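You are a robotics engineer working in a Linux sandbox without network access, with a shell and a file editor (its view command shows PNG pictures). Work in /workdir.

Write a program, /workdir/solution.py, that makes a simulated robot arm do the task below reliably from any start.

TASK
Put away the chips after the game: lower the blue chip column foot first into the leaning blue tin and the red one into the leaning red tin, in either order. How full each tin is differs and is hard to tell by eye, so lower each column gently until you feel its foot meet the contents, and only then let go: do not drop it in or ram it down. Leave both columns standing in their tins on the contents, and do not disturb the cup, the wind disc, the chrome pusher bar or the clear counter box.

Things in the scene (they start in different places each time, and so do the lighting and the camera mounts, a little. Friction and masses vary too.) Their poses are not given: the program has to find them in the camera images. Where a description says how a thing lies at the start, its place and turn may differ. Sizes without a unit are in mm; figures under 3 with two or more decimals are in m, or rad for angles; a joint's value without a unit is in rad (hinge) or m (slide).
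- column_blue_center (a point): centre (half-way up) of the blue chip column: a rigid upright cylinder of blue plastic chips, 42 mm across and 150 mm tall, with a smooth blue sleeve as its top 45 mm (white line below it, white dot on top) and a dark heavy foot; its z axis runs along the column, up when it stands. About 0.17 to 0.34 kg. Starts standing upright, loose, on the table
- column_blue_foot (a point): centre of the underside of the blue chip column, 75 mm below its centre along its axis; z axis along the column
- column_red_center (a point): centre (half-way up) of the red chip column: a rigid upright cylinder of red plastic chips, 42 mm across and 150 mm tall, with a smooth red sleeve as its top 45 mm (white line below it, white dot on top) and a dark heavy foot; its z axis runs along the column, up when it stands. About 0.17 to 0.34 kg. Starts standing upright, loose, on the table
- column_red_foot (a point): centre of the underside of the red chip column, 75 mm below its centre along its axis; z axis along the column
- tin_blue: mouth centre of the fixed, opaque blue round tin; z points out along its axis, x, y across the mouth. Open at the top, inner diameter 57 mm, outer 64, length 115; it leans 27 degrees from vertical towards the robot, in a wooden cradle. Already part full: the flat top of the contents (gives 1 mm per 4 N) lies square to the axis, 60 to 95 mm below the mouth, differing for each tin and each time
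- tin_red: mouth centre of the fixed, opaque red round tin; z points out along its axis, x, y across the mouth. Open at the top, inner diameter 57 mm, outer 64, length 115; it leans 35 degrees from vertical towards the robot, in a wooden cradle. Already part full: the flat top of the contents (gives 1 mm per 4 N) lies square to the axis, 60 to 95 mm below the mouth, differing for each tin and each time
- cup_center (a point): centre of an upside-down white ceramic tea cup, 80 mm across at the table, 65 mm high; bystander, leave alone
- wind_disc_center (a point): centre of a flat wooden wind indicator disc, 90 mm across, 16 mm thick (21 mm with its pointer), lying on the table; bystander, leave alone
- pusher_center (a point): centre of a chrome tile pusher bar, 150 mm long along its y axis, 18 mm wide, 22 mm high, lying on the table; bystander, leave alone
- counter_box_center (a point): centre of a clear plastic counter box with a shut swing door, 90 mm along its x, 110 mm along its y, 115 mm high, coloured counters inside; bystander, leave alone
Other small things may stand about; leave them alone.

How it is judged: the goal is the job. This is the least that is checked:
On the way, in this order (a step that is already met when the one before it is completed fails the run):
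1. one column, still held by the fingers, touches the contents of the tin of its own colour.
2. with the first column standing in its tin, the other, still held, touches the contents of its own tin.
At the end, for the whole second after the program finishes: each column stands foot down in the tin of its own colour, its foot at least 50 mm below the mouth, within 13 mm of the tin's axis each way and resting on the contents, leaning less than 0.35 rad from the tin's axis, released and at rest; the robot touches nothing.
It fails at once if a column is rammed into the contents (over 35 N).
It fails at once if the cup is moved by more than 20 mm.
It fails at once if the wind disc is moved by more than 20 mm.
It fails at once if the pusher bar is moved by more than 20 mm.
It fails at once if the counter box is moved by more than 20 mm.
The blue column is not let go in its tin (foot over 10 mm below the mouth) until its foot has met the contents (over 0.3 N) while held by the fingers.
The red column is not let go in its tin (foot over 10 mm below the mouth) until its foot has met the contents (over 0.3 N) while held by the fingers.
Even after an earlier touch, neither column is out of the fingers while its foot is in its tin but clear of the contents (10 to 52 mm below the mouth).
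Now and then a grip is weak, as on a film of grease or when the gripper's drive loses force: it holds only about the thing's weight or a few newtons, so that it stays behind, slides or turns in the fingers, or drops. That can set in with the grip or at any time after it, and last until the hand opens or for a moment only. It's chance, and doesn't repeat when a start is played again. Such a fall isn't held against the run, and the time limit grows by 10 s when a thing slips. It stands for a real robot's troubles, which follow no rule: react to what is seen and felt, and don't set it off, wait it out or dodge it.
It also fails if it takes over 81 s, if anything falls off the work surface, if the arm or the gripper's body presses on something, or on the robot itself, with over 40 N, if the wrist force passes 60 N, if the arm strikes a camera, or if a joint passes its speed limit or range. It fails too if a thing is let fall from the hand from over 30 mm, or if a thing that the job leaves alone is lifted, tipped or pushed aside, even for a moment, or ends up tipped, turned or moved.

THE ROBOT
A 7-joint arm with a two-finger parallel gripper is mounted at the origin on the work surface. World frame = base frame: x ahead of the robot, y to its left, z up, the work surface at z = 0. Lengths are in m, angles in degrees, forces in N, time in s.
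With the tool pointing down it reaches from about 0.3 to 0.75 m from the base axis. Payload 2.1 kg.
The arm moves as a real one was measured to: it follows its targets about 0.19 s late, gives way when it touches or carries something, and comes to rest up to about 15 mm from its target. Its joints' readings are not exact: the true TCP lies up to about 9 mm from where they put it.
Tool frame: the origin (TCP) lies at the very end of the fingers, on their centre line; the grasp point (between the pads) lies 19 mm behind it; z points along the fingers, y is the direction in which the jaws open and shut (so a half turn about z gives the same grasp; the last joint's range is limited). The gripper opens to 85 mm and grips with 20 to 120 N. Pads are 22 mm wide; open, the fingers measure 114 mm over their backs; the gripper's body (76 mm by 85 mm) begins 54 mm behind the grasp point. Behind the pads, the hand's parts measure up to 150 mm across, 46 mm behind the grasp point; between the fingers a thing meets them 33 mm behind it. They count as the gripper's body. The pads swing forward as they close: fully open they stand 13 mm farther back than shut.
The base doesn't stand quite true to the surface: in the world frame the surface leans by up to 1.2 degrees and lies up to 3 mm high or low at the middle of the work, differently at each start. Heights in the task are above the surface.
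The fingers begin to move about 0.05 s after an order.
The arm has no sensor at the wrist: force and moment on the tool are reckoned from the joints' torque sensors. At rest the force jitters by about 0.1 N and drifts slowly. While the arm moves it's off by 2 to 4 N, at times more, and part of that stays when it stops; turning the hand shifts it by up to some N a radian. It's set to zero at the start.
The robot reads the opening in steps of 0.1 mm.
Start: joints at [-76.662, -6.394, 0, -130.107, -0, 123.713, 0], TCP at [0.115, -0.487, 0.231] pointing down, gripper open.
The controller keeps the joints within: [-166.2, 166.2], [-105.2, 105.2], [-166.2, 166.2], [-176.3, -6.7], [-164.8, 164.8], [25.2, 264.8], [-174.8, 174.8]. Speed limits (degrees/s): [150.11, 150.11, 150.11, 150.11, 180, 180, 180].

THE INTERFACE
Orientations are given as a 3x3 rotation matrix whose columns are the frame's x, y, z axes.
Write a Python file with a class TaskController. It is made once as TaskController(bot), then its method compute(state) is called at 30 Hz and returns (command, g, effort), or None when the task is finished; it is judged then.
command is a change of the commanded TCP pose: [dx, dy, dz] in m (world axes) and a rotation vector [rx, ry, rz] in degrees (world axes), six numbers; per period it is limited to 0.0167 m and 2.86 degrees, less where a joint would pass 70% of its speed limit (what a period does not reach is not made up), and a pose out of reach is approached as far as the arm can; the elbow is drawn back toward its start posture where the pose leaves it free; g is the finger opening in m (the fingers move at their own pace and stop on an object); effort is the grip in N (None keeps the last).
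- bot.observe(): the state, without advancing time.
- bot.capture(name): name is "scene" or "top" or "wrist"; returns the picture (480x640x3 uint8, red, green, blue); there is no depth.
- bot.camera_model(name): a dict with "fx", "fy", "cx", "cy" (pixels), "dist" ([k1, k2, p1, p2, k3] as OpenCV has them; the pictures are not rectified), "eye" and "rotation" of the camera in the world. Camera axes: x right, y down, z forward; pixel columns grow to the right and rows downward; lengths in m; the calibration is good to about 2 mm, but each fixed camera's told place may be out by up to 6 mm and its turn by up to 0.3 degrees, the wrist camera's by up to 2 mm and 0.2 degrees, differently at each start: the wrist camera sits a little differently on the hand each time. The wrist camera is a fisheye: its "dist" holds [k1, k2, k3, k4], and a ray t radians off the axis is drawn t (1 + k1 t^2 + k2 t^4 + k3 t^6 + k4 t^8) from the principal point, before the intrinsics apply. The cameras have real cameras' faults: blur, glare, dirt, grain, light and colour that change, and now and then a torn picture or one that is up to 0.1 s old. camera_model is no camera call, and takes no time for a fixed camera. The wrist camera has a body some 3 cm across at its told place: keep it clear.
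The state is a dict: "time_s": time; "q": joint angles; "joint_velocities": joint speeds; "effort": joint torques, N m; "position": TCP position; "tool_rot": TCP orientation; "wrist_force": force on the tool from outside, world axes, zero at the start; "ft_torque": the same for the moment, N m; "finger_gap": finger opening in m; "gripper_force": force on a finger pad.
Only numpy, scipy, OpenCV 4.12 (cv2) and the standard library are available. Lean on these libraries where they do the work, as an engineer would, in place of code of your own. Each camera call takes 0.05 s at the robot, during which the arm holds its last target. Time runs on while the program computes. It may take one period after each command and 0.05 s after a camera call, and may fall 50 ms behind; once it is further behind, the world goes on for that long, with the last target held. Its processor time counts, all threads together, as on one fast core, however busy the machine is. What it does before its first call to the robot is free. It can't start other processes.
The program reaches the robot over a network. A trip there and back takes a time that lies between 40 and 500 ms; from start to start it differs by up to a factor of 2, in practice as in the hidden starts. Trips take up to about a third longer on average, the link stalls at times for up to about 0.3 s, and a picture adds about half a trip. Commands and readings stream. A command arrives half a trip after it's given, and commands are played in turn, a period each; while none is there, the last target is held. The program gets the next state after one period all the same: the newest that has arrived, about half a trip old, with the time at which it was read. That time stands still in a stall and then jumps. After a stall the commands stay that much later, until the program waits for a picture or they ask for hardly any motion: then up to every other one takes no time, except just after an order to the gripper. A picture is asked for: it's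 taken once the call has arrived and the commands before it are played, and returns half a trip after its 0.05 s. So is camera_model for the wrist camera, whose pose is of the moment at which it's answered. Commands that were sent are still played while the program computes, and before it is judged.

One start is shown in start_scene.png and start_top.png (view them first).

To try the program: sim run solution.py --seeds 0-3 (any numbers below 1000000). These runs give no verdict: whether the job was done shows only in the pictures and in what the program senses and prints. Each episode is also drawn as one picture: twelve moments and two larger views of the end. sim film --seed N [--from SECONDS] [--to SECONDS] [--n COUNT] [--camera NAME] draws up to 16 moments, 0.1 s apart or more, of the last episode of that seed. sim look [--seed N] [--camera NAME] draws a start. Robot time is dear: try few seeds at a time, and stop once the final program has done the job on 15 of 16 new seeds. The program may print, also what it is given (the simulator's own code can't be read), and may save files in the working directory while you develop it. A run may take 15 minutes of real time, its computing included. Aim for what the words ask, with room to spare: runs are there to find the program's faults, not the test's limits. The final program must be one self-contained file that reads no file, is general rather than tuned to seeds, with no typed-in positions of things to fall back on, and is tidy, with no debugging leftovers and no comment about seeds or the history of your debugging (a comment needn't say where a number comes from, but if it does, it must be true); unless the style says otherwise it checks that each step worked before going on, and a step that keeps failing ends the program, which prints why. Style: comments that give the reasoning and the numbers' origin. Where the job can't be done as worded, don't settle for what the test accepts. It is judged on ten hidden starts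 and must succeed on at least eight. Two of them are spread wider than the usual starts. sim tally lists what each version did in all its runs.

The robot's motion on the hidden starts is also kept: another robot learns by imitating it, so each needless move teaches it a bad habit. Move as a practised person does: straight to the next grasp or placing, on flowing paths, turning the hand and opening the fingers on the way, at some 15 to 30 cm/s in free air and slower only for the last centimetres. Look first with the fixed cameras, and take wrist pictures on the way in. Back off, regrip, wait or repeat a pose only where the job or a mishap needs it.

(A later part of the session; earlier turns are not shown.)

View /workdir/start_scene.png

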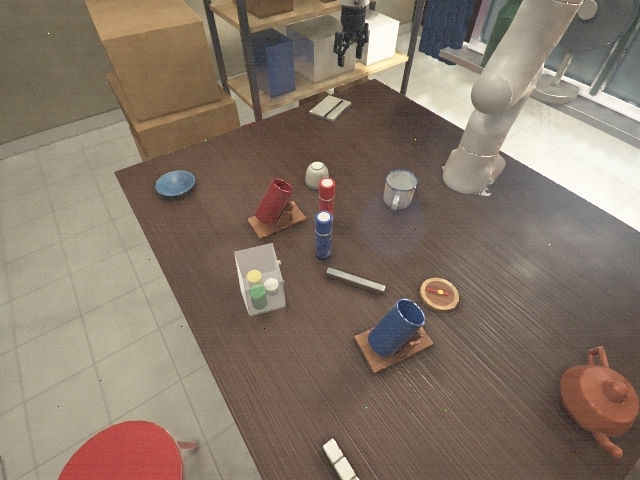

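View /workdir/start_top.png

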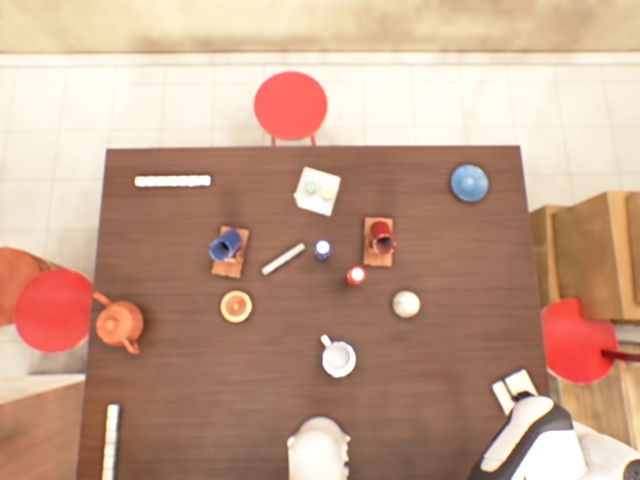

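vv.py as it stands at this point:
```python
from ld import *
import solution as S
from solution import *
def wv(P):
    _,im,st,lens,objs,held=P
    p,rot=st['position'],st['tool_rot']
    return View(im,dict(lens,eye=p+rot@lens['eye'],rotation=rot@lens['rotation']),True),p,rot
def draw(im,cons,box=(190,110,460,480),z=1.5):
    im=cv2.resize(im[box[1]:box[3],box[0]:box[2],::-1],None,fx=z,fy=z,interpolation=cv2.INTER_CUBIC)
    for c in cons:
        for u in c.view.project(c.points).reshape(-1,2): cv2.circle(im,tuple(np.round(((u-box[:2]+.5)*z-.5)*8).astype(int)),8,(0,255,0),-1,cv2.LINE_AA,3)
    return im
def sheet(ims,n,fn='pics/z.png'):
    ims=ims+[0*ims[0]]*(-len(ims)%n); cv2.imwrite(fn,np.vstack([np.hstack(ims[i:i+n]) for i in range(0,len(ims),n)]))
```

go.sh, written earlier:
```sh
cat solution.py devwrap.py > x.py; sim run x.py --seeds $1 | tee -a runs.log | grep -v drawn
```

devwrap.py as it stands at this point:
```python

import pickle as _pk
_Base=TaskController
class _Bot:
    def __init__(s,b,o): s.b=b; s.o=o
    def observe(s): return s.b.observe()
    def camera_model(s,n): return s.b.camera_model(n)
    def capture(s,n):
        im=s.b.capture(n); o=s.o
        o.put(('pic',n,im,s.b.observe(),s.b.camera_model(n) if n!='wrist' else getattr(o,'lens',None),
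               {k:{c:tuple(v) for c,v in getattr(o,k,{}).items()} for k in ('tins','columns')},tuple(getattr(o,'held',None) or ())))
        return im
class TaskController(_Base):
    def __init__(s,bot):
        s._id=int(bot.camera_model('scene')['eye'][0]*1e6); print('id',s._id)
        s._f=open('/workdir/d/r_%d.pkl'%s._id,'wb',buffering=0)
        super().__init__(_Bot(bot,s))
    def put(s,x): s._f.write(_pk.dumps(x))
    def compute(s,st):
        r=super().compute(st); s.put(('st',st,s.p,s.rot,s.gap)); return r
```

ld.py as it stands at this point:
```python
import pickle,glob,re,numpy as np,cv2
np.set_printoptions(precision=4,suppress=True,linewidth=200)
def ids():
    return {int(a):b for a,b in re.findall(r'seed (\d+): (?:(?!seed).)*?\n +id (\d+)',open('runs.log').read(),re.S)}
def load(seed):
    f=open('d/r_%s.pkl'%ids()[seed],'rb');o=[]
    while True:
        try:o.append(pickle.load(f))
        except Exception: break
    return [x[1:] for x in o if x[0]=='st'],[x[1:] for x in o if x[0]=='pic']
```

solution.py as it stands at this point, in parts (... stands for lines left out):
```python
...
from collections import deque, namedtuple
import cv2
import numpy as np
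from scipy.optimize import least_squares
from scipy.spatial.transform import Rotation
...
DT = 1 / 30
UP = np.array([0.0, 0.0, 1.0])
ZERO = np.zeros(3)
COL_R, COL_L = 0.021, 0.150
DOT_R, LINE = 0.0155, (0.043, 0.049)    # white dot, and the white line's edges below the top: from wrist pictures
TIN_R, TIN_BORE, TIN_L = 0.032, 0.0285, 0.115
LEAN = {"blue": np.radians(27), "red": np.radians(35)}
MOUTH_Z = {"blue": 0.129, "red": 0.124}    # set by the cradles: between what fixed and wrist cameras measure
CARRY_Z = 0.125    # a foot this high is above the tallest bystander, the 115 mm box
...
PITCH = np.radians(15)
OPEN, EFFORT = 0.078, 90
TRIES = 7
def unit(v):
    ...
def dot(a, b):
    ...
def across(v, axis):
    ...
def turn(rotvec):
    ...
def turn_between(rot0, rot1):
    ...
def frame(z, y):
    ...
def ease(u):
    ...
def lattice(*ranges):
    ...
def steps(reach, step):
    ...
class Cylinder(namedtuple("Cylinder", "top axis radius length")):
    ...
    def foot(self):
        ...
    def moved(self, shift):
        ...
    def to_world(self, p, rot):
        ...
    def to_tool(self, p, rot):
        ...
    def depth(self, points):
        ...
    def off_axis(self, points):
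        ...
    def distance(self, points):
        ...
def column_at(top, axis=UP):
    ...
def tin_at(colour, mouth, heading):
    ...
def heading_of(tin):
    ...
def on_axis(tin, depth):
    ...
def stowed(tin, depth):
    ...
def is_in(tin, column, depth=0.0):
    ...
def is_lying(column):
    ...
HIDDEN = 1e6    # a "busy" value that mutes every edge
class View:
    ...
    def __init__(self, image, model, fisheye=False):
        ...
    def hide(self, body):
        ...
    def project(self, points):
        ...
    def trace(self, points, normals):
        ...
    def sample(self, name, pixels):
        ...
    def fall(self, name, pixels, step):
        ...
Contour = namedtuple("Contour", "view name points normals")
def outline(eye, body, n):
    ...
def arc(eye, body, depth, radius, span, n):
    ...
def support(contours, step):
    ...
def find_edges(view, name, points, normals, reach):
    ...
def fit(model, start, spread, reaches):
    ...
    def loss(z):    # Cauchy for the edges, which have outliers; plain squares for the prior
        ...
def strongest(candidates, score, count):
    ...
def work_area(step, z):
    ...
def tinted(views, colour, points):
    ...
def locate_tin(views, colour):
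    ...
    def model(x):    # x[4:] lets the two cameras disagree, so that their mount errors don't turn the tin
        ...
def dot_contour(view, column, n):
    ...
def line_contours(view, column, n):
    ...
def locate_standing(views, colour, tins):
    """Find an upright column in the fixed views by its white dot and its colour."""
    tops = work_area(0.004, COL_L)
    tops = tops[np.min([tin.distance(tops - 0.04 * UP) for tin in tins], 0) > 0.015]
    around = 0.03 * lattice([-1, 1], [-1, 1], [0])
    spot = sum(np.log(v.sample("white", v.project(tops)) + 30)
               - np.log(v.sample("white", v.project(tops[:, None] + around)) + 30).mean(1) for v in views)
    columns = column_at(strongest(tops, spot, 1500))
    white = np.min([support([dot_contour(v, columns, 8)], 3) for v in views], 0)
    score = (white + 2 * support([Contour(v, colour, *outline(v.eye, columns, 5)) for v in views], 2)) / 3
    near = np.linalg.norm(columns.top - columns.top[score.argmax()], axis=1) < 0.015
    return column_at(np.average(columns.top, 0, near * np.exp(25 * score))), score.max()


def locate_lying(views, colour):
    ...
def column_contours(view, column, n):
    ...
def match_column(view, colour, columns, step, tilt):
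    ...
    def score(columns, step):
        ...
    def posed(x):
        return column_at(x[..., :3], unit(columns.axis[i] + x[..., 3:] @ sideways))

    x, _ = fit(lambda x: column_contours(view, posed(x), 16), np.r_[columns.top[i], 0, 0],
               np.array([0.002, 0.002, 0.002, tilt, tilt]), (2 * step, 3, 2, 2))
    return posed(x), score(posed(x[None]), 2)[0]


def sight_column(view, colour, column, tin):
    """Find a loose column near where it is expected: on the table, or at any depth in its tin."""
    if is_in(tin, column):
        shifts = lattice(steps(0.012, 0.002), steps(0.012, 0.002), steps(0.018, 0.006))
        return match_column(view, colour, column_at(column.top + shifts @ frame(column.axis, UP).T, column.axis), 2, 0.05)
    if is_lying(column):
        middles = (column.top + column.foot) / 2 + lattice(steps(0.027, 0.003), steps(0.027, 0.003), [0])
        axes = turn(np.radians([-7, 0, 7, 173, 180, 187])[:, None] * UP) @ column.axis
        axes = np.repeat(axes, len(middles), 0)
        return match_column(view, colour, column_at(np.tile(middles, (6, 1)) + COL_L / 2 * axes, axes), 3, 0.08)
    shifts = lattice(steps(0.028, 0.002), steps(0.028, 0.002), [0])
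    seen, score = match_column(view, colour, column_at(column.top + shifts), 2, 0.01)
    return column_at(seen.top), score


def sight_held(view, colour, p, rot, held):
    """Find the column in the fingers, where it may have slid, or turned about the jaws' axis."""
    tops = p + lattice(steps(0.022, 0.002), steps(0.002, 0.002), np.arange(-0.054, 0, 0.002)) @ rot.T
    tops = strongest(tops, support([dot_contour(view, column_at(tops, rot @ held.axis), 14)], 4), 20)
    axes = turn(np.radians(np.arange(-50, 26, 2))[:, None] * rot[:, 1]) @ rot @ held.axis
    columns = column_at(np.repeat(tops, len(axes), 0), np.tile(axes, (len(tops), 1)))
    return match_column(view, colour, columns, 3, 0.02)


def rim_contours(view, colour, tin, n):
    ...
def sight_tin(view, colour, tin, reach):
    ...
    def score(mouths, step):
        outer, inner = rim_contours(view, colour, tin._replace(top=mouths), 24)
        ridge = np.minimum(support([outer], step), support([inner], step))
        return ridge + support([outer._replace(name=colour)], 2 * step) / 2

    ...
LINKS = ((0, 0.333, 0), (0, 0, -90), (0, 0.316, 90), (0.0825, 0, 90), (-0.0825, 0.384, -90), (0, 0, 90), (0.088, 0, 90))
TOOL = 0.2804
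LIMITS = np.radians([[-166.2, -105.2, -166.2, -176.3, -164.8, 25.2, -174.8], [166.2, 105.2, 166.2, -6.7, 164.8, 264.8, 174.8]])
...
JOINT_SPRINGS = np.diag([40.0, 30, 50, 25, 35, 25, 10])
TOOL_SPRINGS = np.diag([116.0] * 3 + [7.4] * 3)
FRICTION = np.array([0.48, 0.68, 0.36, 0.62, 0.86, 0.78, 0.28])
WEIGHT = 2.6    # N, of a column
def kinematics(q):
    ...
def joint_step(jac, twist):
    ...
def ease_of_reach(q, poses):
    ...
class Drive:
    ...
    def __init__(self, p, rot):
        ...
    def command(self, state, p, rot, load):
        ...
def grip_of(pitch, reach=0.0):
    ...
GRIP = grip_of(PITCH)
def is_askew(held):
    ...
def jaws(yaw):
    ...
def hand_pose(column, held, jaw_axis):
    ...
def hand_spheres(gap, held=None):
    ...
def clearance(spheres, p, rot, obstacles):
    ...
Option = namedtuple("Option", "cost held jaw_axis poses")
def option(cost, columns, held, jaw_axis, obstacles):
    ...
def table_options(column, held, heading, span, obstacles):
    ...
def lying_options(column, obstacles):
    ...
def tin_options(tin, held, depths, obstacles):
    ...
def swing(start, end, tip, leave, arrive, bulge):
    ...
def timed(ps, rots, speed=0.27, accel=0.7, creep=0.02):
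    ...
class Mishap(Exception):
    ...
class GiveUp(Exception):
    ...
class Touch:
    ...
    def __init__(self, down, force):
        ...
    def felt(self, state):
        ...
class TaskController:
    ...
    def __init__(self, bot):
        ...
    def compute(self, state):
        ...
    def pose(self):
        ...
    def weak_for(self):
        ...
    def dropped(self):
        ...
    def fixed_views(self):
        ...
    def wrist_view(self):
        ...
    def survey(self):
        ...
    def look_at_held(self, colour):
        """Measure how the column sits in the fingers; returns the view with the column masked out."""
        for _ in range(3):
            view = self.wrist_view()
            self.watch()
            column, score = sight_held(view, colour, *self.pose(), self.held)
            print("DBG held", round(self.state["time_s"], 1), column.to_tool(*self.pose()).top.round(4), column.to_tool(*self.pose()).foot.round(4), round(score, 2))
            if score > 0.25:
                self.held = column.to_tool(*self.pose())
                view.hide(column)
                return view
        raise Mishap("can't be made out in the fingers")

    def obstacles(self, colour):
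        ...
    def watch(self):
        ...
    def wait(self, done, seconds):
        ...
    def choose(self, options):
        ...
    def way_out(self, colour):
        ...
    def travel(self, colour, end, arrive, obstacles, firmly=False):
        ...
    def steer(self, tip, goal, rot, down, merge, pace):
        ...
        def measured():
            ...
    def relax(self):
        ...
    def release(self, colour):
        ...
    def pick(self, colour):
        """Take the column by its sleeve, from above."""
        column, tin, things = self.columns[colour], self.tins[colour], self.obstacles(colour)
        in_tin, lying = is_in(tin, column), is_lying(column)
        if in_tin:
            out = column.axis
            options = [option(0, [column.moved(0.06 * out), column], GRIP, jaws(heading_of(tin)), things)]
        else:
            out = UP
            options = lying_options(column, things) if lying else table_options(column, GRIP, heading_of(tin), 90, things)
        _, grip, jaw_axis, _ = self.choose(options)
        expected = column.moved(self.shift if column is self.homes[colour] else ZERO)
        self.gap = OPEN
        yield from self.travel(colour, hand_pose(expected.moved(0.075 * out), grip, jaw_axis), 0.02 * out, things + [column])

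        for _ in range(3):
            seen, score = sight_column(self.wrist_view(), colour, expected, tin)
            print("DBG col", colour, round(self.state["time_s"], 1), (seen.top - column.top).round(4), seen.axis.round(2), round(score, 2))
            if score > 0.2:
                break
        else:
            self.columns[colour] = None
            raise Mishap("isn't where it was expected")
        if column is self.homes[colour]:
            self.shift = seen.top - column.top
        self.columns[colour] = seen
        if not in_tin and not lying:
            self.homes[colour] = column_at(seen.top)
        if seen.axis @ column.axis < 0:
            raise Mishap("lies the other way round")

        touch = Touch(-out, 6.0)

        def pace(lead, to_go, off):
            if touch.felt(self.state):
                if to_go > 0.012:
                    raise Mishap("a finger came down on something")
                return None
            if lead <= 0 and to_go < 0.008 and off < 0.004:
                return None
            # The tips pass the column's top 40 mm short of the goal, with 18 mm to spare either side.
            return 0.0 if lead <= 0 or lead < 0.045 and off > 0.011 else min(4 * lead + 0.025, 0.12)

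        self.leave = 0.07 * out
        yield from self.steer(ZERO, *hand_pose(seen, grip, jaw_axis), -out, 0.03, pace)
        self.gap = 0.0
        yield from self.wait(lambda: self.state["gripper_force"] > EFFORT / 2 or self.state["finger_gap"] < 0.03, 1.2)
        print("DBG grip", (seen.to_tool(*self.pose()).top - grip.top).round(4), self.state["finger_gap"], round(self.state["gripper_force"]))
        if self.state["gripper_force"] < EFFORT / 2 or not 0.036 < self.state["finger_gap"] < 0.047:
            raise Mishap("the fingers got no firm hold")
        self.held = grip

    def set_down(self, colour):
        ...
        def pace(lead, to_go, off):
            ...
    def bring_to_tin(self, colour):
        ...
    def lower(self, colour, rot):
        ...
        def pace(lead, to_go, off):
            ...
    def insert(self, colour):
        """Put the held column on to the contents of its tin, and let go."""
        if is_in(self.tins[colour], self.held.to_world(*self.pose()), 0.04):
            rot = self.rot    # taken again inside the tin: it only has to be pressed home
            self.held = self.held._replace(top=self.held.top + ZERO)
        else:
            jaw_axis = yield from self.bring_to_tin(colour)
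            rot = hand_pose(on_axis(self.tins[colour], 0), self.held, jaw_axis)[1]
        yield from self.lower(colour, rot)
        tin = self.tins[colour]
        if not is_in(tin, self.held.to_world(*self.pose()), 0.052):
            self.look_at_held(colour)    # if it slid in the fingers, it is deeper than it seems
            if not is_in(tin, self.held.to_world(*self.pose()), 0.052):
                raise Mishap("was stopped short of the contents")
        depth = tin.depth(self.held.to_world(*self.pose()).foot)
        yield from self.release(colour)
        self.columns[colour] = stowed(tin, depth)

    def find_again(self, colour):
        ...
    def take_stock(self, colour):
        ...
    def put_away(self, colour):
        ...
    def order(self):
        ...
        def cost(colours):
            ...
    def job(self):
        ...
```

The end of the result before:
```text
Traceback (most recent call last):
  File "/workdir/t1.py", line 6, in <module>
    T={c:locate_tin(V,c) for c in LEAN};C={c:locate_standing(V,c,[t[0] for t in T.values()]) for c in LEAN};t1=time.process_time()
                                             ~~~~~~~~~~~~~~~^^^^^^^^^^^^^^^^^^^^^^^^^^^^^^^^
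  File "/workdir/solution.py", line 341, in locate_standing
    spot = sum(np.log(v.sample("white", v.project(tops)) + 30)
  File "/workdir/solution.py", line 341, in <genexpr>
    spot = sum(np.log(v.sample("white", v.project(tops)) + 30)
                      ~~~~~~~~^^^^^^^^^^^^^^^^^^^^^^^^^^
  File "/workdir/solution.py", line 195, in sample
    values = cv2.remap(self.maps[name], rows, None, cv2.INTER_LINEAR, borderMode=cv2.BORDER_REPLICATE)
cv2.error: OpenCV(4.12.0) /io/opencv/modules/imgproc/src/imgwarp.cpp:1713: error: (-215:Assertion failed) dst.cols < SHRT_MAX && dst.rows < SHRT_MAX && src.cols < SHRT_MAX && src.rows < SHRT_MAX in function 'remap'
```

```bash
cd /workdir; sed -i 's/tops = work_area(0.004, COL_L)/tops = work_area(0.005, COL_L)/; s/columns = column_at(strongest(tops, spot, 1500))/columns = column_at(strongest(tops, spot, 1200))/' solution.py; python3 t1.py | sed 's/array//g'
```

```text
0 (([ 0.655, -0.273]), 16, 1.0, ([ 0.483, -0.16 ]), 0.81) (([0.639, 0.318]), -2, 0.9, ([0.552, 0.159]), 0.67) blue 0.11 0.02
1 (([0.705, 0.115]), -14, 0.9, ([0.445, 0.064]), 0.74) (([ 0.586, -0.243]), 9, 0.93, ([ 0.395, -0.14 ]), 0.46) red 0.1 0.02
2 (([ 0.542, -0.207]), 2, 1.0, ([0.539, 0.055]), 0.95) (([0.644, 0.08 ]), -5, 0.91, ([ 0.434, -0.081]), 0.59) blue 0.1 0.02
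3 (([ 0.599, -0.298]), -6, 1.0, ([0.442, 0.069]), 0.73) (([0.492, 0.325]), -9, 0.96, ([ 0.565, -0.131]), 0.54) blue 0.1 0.02
4 (([0.665, 0.158]), -9, 0.99, ([ 0.519, -0.079]), 0.89) (([ 0.618, -0.101]), -18, 0.94, ([0.485, 0.063]), 0.68) blue 0.1 0.02
5 (([0.6  , 0.258]), -11, 1.0, ([ 0.44 , -0.076]), 0.84) (([ 0.54 , -0.225]), -22, 0.97, ([0.384, 0.18 ]), 0.62) blue 0.09 0.02
6 (([ 0.548, -0.143]), -6, 0.99, ([0.477, 0.115]), 0.9) (([0.601, 0.219]), 12, 0.87, ([ 0.426, -0.088]), 0.45) red 0.1 0.02
7 (([0.625, 0.113]), 0, 0.98, ([ 0.562, -0.025]), 0.92) (([ 0.561, -0.121]), -3, 0.82, ([0.467, 0.013]), 0.52) red 0.1 0.02
8 (([ 0.539, -0.095]), 3, 0.91, ([ 0.55 , -0.191]), 0.64) (([0.687, 0.107]), 14, 0.74, ([ 0.488, -0.005]), 0.41) blue 0.1 0.02
9 (([0.592, 0.244]), 10, 1.0, ([ 0.568, -0.04 ]), 0.89) (([ 0.602, -0.268]), 5, 0.87, ([ 0.467, -0.035]), 0.44) red 0.09 0.02
10 (([0.451, 0.116]), -11, 0.98, ([ 0.571, -0.022]), 0.68) (([ 0.546, -0.109]), -14, 0.9, ([ 0.449, -0.005]), 0.54) blue 0.11 0.02
11 (([ 0.601, -0.113]), -12, 1.0, ([0.532, 0.151]), 0.85) (([0.502, 0.346]), -11, 0.99, ([ 0.478, -0.035]), 0.58) red 0.1 0.02
12 (([0.653, 0.165]), -10, 1.0, ([ 0.405, -0.116]), 0.73) (([ 0.549, -0.225]), 13, 0.99, ([0.463, 0.051]), 0.74) blue 0.11 0.02
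13 (([ 0.488, -0.145]), -5, 0.97, ([0.539, 0.058]), 0.85) (([0.56 , 0.242]), -16, 0.95, ([ 0.551, -0.054]), 0.73) red 0.1 0.02
14 (([ 0.524, -0.298]), 10, 1.0, ([0.476, 0.216]), 0.87) (([0.593, 0.079]), 9, 0.96, ([ 0.446, -0.083]), 0.54) red 0.11 0.02
15 (([0.628, 0.185]), -8, 0.99, ([ 0.6  , -0.022]), 0.87) (([ 0.555, -0.163]), -2, 0.98, ([0.458, 0.17 ]), 0.67) blue 0.1 0.02
16 (([ 0.671, -0.158]), -8, 0.98, ([0.506, 0.089]), 0.82) (([0.582, 0.214]), 9, 0.82, ([ 0.454, -0.105]), 0.5) red 0.1 0.02
17 (([0.563, 0.052]), 3, 0.93, ([0.427, 0.072]), 0.63) (([ 0.527, -0.191]), 1, 0.91, ([ 0.488, -0.072]), 0.46) blue 0.09 0.02
18 (([ 0.662, -0.185]), -17, 1.0, ([ 0.533, -0.007]), 0.77) (([0.596, 0.188]), 7, 0.93, ([0.48 , 0.171]), 0.54) red 0.1 0.02
19 (([ 0.639, -0.184]), -19, 0.99, ([ 0.469, -0.067]), 0.91) (([0.467, 0.233]), 4, 0.89, ([0.445, 0.115]), 0.66) blue 0.09 0.02
20 (([0.585, 0.304]), -10, 0.7, ([0.578, 0.173]), 0.6) (([ 0.638, -0.258]), -15, 0.51, ([ 0.452, -0.024]), 0.39) red 0.11 0.02
21 (([ 0.479, -0.297]), -2, 1.0, ([ 0.492, -0.037]), 0.9) (([0.587, 0.079]), 14, 0.95, ([ 0.424, -0.066]), 0.63) blue 0.09 0.02
22 (([ 0.585, -0.224]), -4, 0.99, ([ 0.594, -0.057]), 0.83) (([0.534, 0.215]), 9, 0.99, ([0.507, 0.03 ]), 0.65) blue 0.1 0.02
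23 (([0.588, 0.329]), -11, 1.0, ([ 0.564, -0.085]), 0.93) (([ 0.663, -0.243]), -19, 0.88, ([0.5  , 0.112]), 0.73) blue 0.09 0.02
('col', 'blue') [ 0.0144 -0.0014  0.0023] 0.32 0.07
('col', 'blue') [ 0.0132 -0.0012  0.0035] 0.36 0.22
('col', 'blue') [ 0.0117 -0.0003  0.0049] 0.51 0.12
('col', 'red') [ 0.0146 -0.0139 -0.0003] 0.32 0.24
('col', 'red') [ 0.015  -0.0139 -0.0004] 0.33 0.22
('col', 'red') [ 0.0153 -0.0132 -0.0002] 0.35 0.23
('col', 'blue') [ 0.0062 -0.0106 -0.0039] 0.87 0.2
('col', 'blue') [ 0.0062 -0.0106 -0.004 ] 0.87 0.21
('col', 'blue') [ 0.0061 -0.01   -0.0035] 0.89 0.23
('col', 'red') [ 0.0125 -0.0029  0.0003] 0.73 0.15
('col', 'red') [ 0.0125 -0.0028  0.0002] 0.73 0.21
('col', 'red') [ 0.0125 -0.0021  0.0001] 0.78 0.17
0 red [0.006  0.0011 0.1149] 0.75 [-0.0127 -0.0309 -0.0152] 0.09 0.2 0.04
0 blue [ 0.0069 -0.0006  0.1187] 0.76 [-0.0012 -0.0034  0.0038] 0.139 0.39 0.04
1 blue [-0.005  -0.0013  0.1062] 0.69 [0.0024 0.0044 0.0071] 0.126 0.53 0.03
1 red [-0.0052 -0.      0.1052] 0.69 [0.0066 0.0026 0.0263] 0.121 0.35 0.03
2 blue [-0.0021  0.001   0.1103] 0.86 [0.0083 0.0125 0.017 ] 0.135 0.53 0.03
2 red [ 0.0004 -0.0023  0.1115] 0.83 [0.0055 0.0094 0.0256] 0.118 0.36 0.03
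3 blue [ 0.0021 -0.0008  0.108 ] 0.87 [0.     0.0002 0.0075] 0.127 0.57 0.04
3 red [ 0.0027 -0.0006  0.1106] 0.84 [0.0065 0.0174 0.0177] 0.129 0.59 0.03
4 blue [0.0036 0.0017 0.1055] 0.84 [0.0073 0.0067 0.0308] 0.129 0.54 0.03
4 red [0.001  0.0003 0.1128] 0.86 [-0.0007 -0.0053  0.014 ] 0.129 0.57 0.03
5 blue [-0.0077  0.0001  0.1085] 0.79 [-0.0084 -0.0057  0.0065] 0.124 0.48 0.04
5 red [ 0.0017 -0.0024  0.1087] 0.89 [-0.0108  0.0052  0.0095] 0.093 0.15 0.04
6 red [-0.0013 -0.0003  0.1079] 0.8 [-0.0106  0.0011  0.0113] 0.13 0.49 0.03
7 red [0.004  0.0002 0.1117] 0.86 [-0.0039  0.0018  0.0162] 0.133 0.56 0.03
7 blue [-0.0019  0.0018  0.105 ] 0.88 [ 0.0028 -0.0023  0.0045] 0.13 0.62 0.03
8 red [-0.0016  0.0004  0.1105] 0.8 [0.0151 0.0292 0.0291] 0.123 0.4 0.03
8 blue [0.0015 0.0007 0.105 ] 0.69 [0.0155 0.0107 0.0047] 0.129 0.39 0.04
9 blue [-0.0024 -0.      0.1082] 0.81 [0.001  0.0039 0.0059] 0.131 0.55 0.03
9 red [-0.0006  0.0008  0.1084] 0.84 [-0.0092  0.0017  0.0218] 0.121 0.48 0.03
10 blue [-0.0018  0.      0.1094] 0.72 [0.0079 0.0123 0.0077] 0.131 0.57 0.03
10 red [-0.0015 -0.0011  0.1102] 0.86 [-0.0055 -0.0032  0.0113] 0.124 0.62 0.04
11 red [0.0048 0.0002 0.1045] 0.86 [0.0027 0.0018 0.0288] 0.125 0.5 0.04
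```

```bash
cd /workdir; cat > ed.py <<'E'
s=open('solution.py').read()
s=s.replace('''        outer, inner = rim_contours(view, colour, tin._replace(top=mouths), 24)
        ridge = np.minimum(support([outer], step), support([inner], step))
        return ridge + support([outer._replace(name=colour)], 2 * step) / 2
''','''        outer, inner = rim_contours(view, colour, tin._replace(top=mouths), 28)
        falls = []
        for contour in (outer, inner):
            pixels, n = view.trace(contour.points, contour.normals)
            falls.append(np.tanh(view.fall(contour.name, pixels, step * n)))
        return np.maximum(np.minimum(*falls), 0).mean(-1) + support([outer._replace(name=colour)], 2 * step) / 4
''')
s=s.replace("            if score > 0.2:\n                break","            if score > 0.27:\n                break")
s=s.replace("            self.held = self.held._replace(top=self.held.top + ZERO)\n","")
open('solution.py','w').write(s)
E
python3 ed.py; python3 t1.py | tail -22; mkdir -p d0; cp d/r_* d0/; cat > devwrap.py <<'E'

import pickle as _pk
_Base=TaskController
_o=[None]
class _Bot:
    def __init__(s,b,o): s.b=b; s.o=o
    def observe(s): return s.b.observe()
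    def camera_model(s,n): return s.b.camera_model(n)
    def capture(s,n):
        im=s.b.capture(n); o=s.o
        o.put(('pic',n,im,s.b.observe(),s.b.camera_model(n) if n!='wrist' else o.lens,[],None))
        return im
def _wrap(name):
    f=globals()[name]
    def g(view,*a):
        r=f(view,*a); _o[0].put(('call',name,[tuple(x) if isinstance(x,Cylinder) else x for x in a],tuple(r[0]),r[1])); return r
    globals()[name]=g
for _n in ('sight_column','sight_held','sight_tin'): _wrap(_n)
class TaskController(_Base):
    def __init__(s,bot):
        _o[0]=s
        s._id=int(bot.camera_model('scene')['eye'][0]*1e6); print('id',s._id)
        s._f=open('/workdir/d/r_%d.pkl'%s._id,'wb',buffering=0)
        super().__init__(_Bot(bot,s))
    def put(s,x): s._f.write(_pk.dumps(x))
    def compute(s,st):
        r=super().compute(st); s.put(('st',st,s.p,s.rot,s.gap,s.drive.trim.copy(),s.drive.lead.copy())); return r
E
cat >> ld.py <<'E'
def load(seed):
    f=open('d/r_%s.pkl'%ids()[seed],'rb');L=[];P=[]
    while True:
        try:x=pickle.load(f)
        except Exception: break
        if x[0]=='st':L.append(x[1:])
        elif x[0]=='pic':P.append(x[1:])
        else:P[-1][4].append(x[1:])
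    return L,P
E
cat > ov.py <<'E'
import sys;from vv import *
ims=[]
for s in map(int,sys.argv[1:]):
    L,P=load(s)
    for w in [p for p in P if p[0]=='wrist']:
        v,p,rot=wv(w);cons=[];txt='%d t%.0f'%(s,w[2]['time_s'])
        for name,a,r,q in w[4]:
            r=Cylinder(*r);cons+=rim_contours(v,a[0],r,20)[:1] if name=='sight_tin' else column_contours(v,r,6);txt+=' %.2f'%q
        im=draw(w[1],cons,(205,90,435,470),1.0); cv2.putText(im,txt,(5,20),0,.6,(255,255,0),2); ims.append(im)
sheet(ims,8)
E
sh go.sh 4-7
```

```text
0 red [0.006  0.0011 0.1149] 0.75 [-0.0147 -0.0324  0.0005] 0.106 0.19 0.04
0 blue [ 0.0069 -0.0006  0.1187] 0.76 [-0.0022 -0.0031  0.0052] 0.14 0.39 0.04
1 blue [-0.005  -0.0013  0.1062] 0.69 [0.0024 0.0044 0.0071] 0.126 0.53 0.04
1 red [-0.0052 -0.      0.1052] 0.69 [0.0067 0.0026 0.0262] 0.121 0.36 0.04
2 blue [-0.0021  0.001   0.1103] 0.86 [0.0082 0.0125 0.0171] 0.135 0.53 0.05
2 red [ 0.0004 -0.0023  0.1115] 0.83 [0.0042 0.0095 0.0265] 0.119 0.36 0.05
3 blue [ 0.0021 -0.0008  0.108 ] 0.87 [0.0004 0.0002 0.007 ] 0.127 0.57 0.05
3 red [ 0.0027 -0.0006  0.1106] 0.84 [0.0065 0.0174 0.0177] 0.129 0.59 0.05
4 blue [0.0036 0.0017 0.1055] 0.84 [0.0072 0.0067 0.0309] 0.129 0.54 0.05
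4 red [0.001  0.0003 0.1128] 0.86 [ 0.0001 -0.0057  0.0131] 0.128 0.57 0.05
5 blue [-0.0077  0.0001  0.1085] 0.79 [-0.0084 -0.0057  0.0065] 0.124 0.48 0.04
5 red [ 0.0017 -0.0024  0.1087] 0.89 [-0.0044  0.0102  0.0027] 0.086 0.22 0.04
6 red [-0.0013 -0.0003  0.1079] 0.8 [-0.0106  0.0011  0.0113] 0.13 0.49 0.04
7 red [0.004  0.0002 0.1117] 0.86 [-0.0039  0.0018  0.0162] 0.133 0.56 0.04
7 blue [-0.0019  0.0018  0.105 ] 0.88 [ 0.0028 -0.0023  0.0045] 0.13 0.62 0.05
8 red [-0.0016  0.0004  0.1105] 0.8 [0.0153 0.0292 0.0289] 0.123 0.39 0.05
8 blue [0.0015 0.0007 0.105 ] 0.69 [0.0155 0.0108 0.0047] 0.129 0.39 0.05
9 blue [-0.0024 -0.      0.1082] 0.81 [0.001  0.0039 0.0059] 0.131 0.55 0.04
9 red [-0.0006  0.0008  0.1084] 0.84 [-0.0091  0.0017  0.0216] 0.121 0.49 0.05
10 blue [-0.0018  0.      0.1094] 0.72 [0.0073 0.0122 0.0086] 0.132 0.57 0.05
10 red [-0.0015 -0.0011  0.1102] 0.86 [-0.0055 -0.0032  0.0113] 0.124 0.62 0.05
11 red [0.0048 0.0002 0.1045] 0.86 [0.0027 0.0018 0.0288] 0.125 0.5 0.05
seed 4: ran (24.99 s, 0.37 s of it while the program computed)
  peaks (forces smoothed over 0.04 s; joint_speed as a share of its limit): {'wrist_N': 5.19, 'joint_speed': 0.55}
  printed:
    id 879114
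    DBG survey [1.   0.97 0.85 0.62]
    DBG choose 1 3.02 0.0
    DBG col blue 3.4 [ 0.0108 -0.0075 -0.0016] [0. 0. 1.] 0.81
    DBG grip [-0.0019 -0.001  -0.0073] 0.040446 90
    DBG choose 1 2.76 0.0
    DBG held 8.3 [-0.0065  0.0016 -0.0431] [0.0629 0.0021 0.0899] 0.68
    8.3 s, blue column: has shifted in the fingers.
    DBG held 8.7 [-0.0064  0.0021 -0.0414] [0.0975 0.0018 0.0668] 0.72
    DBG choose 1 2.66 0.0
    DBG held 11.4 [-0.0076  0.0014 -0.0454] [ 0.0315 -0.0001  0.0994] 0.74
    DBG choose 1 3.39 0.0
    DBG col blue 14.8 [ 0.0026  0.0026 -0.0021] [0. 0. 1.] 0.86
    DBG grip [-0.001  -0.0009 -0.0079] 0.040572 81
    DBG choose 1 2.96 0.0
    DBG held 19.0 [-0.0057  0.0011 -0.0471] [0.0312 0.0016 0.0983] 0.76
    DBG tin blue [ 0.0196 -0.0037  0.0035] 0.49 [0.045 0.001 0.166]
    19.0 s, blue column: the grip gave way outside the tin.
    DBG choose 1 2.69 0.0
    DBG held 19.9 [-0.0059  0.001  -0.0474] [0.0313 0.0019 0.0979] 0.8
    DBG tin blue [-0.0015  0.001  -0.0013] 0.55 [0.015 0.001 0.159]
    19.9 s, blue column: the grip gave way outside the tin.
    DBG choose 1 2.66 0.0
    DBG held 20.9 [-0.006   0.001  -0.0474] [0.0313 0.0018 0.0979] 0.81
    DBG tin blue [-0.0003 -0.0004  0.0004] 0.56 [0.016 0.004 0.16 ]
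    20.9 s, blue column: the grip gave way outside the tin.
    DBG choose 1 2.67 0.0
    DBG held 21.7 [-0.0059  0.001  -0.0474] [0.0313 0.0019 0.0979] 0.8
    DBG tin blue [ 0.0001 -0.0002 -0.0016] 0.53 [0.017 0.002 0.161]
    21.7 s, blue column: the grip gave way outside the tin.
    DBG choose 1 2.69 0.0
    DBG held 22.6 [-0.0059  0.001  -0.0474] [0.0313 0.0019 0.0979] 0.82
    DBG tin blue [-0.0001  0.0001  0.0015] 0.52 [0.017 0.002 0.159]
    22.6 s, blue column: the grip gave way outside the tin.
    DBG choose 1 2.7 0.0
    DBG held 23.5 [-0.006   0.001  -0.0474] [0.0313 0.0018 0.0979] 0.81
    DBG tin blue [ 0.0001 -0.0001  0.0002] 0.56 [0.014 0.003 0.161]
    23.5 s, blue column: the grip gave way outside the tin.
    Stopping: the blue column is not in its tin after 7 tries.
seed 5: ran (15.47 s, 0.6 s of it while the program computed)
  peaks (forces smoothed over 0.04 s; joint_speed as a share of its limit): {'wrist_N': 5.29, 'joint_speed': 0.22}
  printed:
    id 860878
    DBG survey [1.   0.97 0.73 0.54]
    DBG choose 1 2.29 0.0
    DBG col blue 4.0 [ 0.0105 -0.0008 -0.0036] [0. 0. 1.] 0.91
    DBG grip [-0.0012  0.0005 -0.0072] 0.040446 90
    DBG choose 1 2.93 0.0
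    DBG held 8.1 [-0.0063  0.0009 -0.0439] [ 0.0348 -0.0027  0.1004] 0.71
    DBG tin blue [ 0.0058 -0.0104 -0.0056] 0.52 [0.032 0.006 0.171]
    8.1 s, blue column: the grip gave way outside the tin.
    DBG choose 1 2.73 0.0
    DBG held 9.0 [-0.0064  0.0009 -0.044 ] [ 0.0348 -0.0027  0.1002] 0.74
    DBG tin blue [-0.0007 -0.003  -0.0016] 0.56 [0.022 0.001 0.162]
    9.0 s, blue column: the grip gave way outside the tin.
    DBG choose 1 2.7 0.0
    DBG held 10.0 [-0.0064  0.0009 -0.044 ] [ 0.0347 -0.0026  0.1002] 0.76
    DBG tin blue [0.0002 0.0018 0.0005] 0.6 [ 0.023 -0.007  0.161]
    10.0 s, blue column: the grip gave way outside the tin.
    DBG choose 1 2.69 0.0
    DBG held 11.0 [-0.0063  0.0009 -0.0439] [ 0.0348 -0.0027  0.1003] 0.75
    DBG tin blue [-0.0003 -0.0006  0.0002] 0.59 [ 0.022 -0.002  0.162]
    11.0 s, blue column: the grip gave way outside the tin.
    DBG choose 1 2.69 0.0
    DBG held 12.0 [-0.0063  0.0009 -0.0439] [ 0.0348 -0.0026  0.1003] 0.76
    DBG tin blue [ 0.0008  0.0006 -0.0014] 0.52 [ 0.023 -0.005  0.163]
    12.0 s, blue column: the grip gave way outside the tin.
    DBG choose 1 2.7 0.0
    DBG held 12.9 [-0.0063  0.0009 -0.0439] [ 0.0348 -0.0027  0.1003] 0.76
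    DBG tin blue [-0.0007  0.0001  0.0013] 0.57 [ 0.021 -0.003  0.161]
    12.9 s, blue column: the grip gave way outside the tin.
    DBG choose 1 2.7 0.0
    DBG held 13.9 [-0.0064  0.0009 -0.044 ] [ 0.0347 -0.0027  0.1002] 0.76
    DBG tin blue [ 0.0003  0.0002 -0.0004] 0.59 [ 0.023 -0.004  0.162]
    13.9 s, blue column: the grip gave way outside the tin.
    Stopping: the blue column is not in its tin after 7 tries.
seed 6: ran (62.94 s, 0.33 s of it while the program computed)
  peaks (forces smoothed over 0.04 s; joint_speed as a share of its limit): {'wrist_N': 21.58, 'joint_speed': 0.34}
  printed:
    id 866632
    DBG survey [0.97 0.83 0.91 0.55]
    DBG choose 1 2.66 0.63
    DBG col blue 4.0 [ 0.0069 -0.0074 -0.0026] [0. 0. 1.] 0.83
    DBG grip [-0.0023 -0.0006 -0.0079] 0.04032 91
    DBG choose 1 2.66 0.0
    DBG held 7.5 [-0.0095  0.001  -0.0437] [0.0582 0.0006 0.0902] 0.72
    7.5 s, blue column: has shifted in the fingers.
    DBG held 7.9 [-0.0096  0.001  -0.0438] [0.0579 0.0007 0.0901] 0.72
    DBG choose 1 2.83 1.05
    DBG held 10.2 [-0.0104  0.001  -0.0459] [ 0.0291 -0.0012  0.0988] 0.73
    DBG choose 1 2.89 0.85
    DBG col blue 13.9 [-0.002  -0.0047 -0.002 ] [0. 0. 1.] 0.79
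    DBG grip [-0.0014 -0.0001 -0.0065] 0.040446 91
    DBG choose 1 2.66 0.0
    16.1 s, blue column: the grip has gone weak.
    DBG choose 1 2.66 0.0
    DBG held 18.8 [-0.004   0.0006 -0.0327] [0.0634 0.0004 0.1013] 0.73
    18.8 s, blue column: has shifted in the fingers.
    DBG held 19.1 [-0.004   0.0005 -0.0327] [0.0632 0.0006 0.1013] 0.74
    DBG choose 1 2.69 0.79
    DBG held 21.4 [-0.0046  0.0007 -0.0346] [0.0338 0.0012 0.1104] 0.73
    DBG choose 1 2.89 1.05
    DBG col blue 24.8 [-0.0011 -0.0019  0.0002] [0. 0. 1.] 0.79
    DBG grip [-0.0021  0.0028 -0.0048] 0.04032 91
    DBG choose 1 2.66 0.0
    DBG held 28.9 [-0.0084  0.0005 -0.0431] [ 0.0598 -0.0001  0.0905] 0.73
    28.9 s, blue column: has shifted in the fingers.
    DBG held 29.2 [-0.0082  0.0005 -0.0431] [0.0593 0.0008 0.0909] 0.72
    DBG choose 1 2.85 1.2
    DBG held 31.6 [-0.0091  0.0005 -0.0453] [0.0302 0.0026 0.0995] 0.75
    DBG choose 1 2.98 1.05
    DBG col blue 34.5 [-0.0003 -0.0026 -0.0007] [0. 0. 1.] 0.76
    DBG grip [-0.0024  0.0027 -0.0055] 0.04032 91
    DBG choose 1 2.66 0.0
    DBG held 38.5 [-0.0094  0.0007 -0.0429] [ 0.0581 -0.0001  0.0911] 0.72
    38.5 s, blue column: has shifted in the fingers.
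    DBG held 38.9 [-0.0096  0.0008 -0.0431] [0.0574 0.0007 0.0911] 0.73
    DBG choose 1 2.86 1.83
    DBG held 41.8 [-0.0108  0.0003 -0.0457] [ 0.0246 -0.0006  0.1001] 0.71
    DBG choose 1 2.8 1.05
    DBG col blue 47.2 [ 0.004  -0.0047  0.002 ] [0. 0. 1.] 0.78
    DBG grip [-0.0003  0.0018 -0.0064] 0.040446 91
    DBG choose 1 2.66 0.0
    DBG held 51.7 [-0.0055  0.0005 -0.0429] [0.0654 0.0001 0.0893] 0.71
    51.7 s, blue column: has shifted in the fingers.
    DBG held 52.0 [-0.0054  0.0005 -0.0428] [0.0653 0.0007 0.0895] 0.71
    DBG choose 1 2.8 1.31
    DBG held 54.3 [-0.0067  0.0005 -0.0456] [0.0314 0.0014 0.0995] 0.8
    DBG choose 1 2.95 1.07
    DBG col blue 57.5 [-0.0022 -0.0057 -0.0017] [0. 0. 1.] 0.81
    DBG grip [-0.0013 -0.0001 -0.009 ] 0.040446 84
    DBG choose 1 2.66 0.0
    DBG held 61.4 [-0.0081  0.0008 -0.0476] [0.0627 0.0004 0.0846] 0.71
    61.4 s, blue column: has shifted in the fingers.
    Stopping: the blue column is not in its tin after 7 tries.
seed 7: ran (36.43 s, 0.31 s of it while the program computed)
  peaks (forces smoothed over 0.04 s; joint_speed as a share of its limit): {'wrist_N': 5.22, 'joint_speed': 0.33}
  printed:
    id 841726
    DBG survey [0.99 0.86 0.9  0.46]
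    DBG choose 1 3.06 0.0
    DBG col red 3.7 [ 0.0169 -0.0044 -0.0018] [0. 0. 1.] 0.61
    DBG grip [-0.004  -0.0005 -0.007 ] 0.040446 90
    DBG choose 1 1.79 0.0
    DBG held 8.0 [-0.0058  0.0022 -0.0391] [0.0629 0.0024 0.0943] 0.65
    8.0 s, red column: has shifted in the fingers.
    DBG held 8.3 [-0.0048  0.0027 -0.0368] [0.0978 0.0039 0.0727] 0.73
    DBG choose 1 3.06 0.0
    DBG held 11.0 [-0.0047  0.0028 -0.0363] [0.0973 0.004  0.0736] 0.74
    DBG choose 1 3.17 0.0
    DBG col red 15.6 [-0.0206  0.0102 -0.    ] [0. 0. 1.] 0.33
    DBG grip [-0.004  -0.0024 -0.0027] 0.028602 0
    17.6 s, red column: the fingers got no firm hold.
    DBG choose 1 3.5 0.0
    DBG col red 19.6 [ 0.0088 -0.0046  0.0008] [0. 0. 1.] 0.32
    DBG grip [-0.0017  0.0002 -0.0075] 0.027341999999999998 0
    21.0 s, red column: the fingers got no firm hold.
    DBG choose 1 3.47 0.0
    DBG col red 23.1 [ 0.0198 -0.0134  0.0002] [0. 0. 1.] 0.21
    DBG col red 23.2 [0.0268 0.0106 0.0001] [0. 0. 1.] 0.35
    DBG grip [-0.0033  0.0004 -0.0072] 0.029862 0
    24.8 s, red column: the fingers got no firm hold.
    DBG choose 1 3.36 0.0
    DBG col red 26.9 [ 0.0252  0.0021 -0.0003] [0. 0. 1.] 0.34
    DBG grip [-0.0032 -0.001  -0.0066] 0.029862 0
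    28.6 s, red column: the fingers got no firm hold.
    DBG choose 1 3.24 0.0
    DBG col red 30.8 [ 0.0028  0.0009 -0.    ] [0. 0. 1.] 0.26
    DBG col red 31.0 [ 0.0097  0.0005 -0.    ] [0. 0. 1.] 0.34
    DBG grip [-0.0024  0.0006 -0.0078] 0.028602 0
    32.3 s, red column: the fingers got no firm hold.
    DBG choose 1 3.2 0.26
    DBG col red 34.6 [ 0.0021  0.0036 -0.0002] [0. 0. 1.] 0.24
    DBG col red 34.8 [ 0.0034  0.0026 -0.0008] [0. 0. 1.] 0.24
    DBG col red 34.9 [ 0.0039  0.0027 -0.0007] [0. 0. 1.] 0.24
    34.9 s, red column: isn't where it was expected.
    Stopping: the red column is not in its tin after 7 tries.
4 run
```

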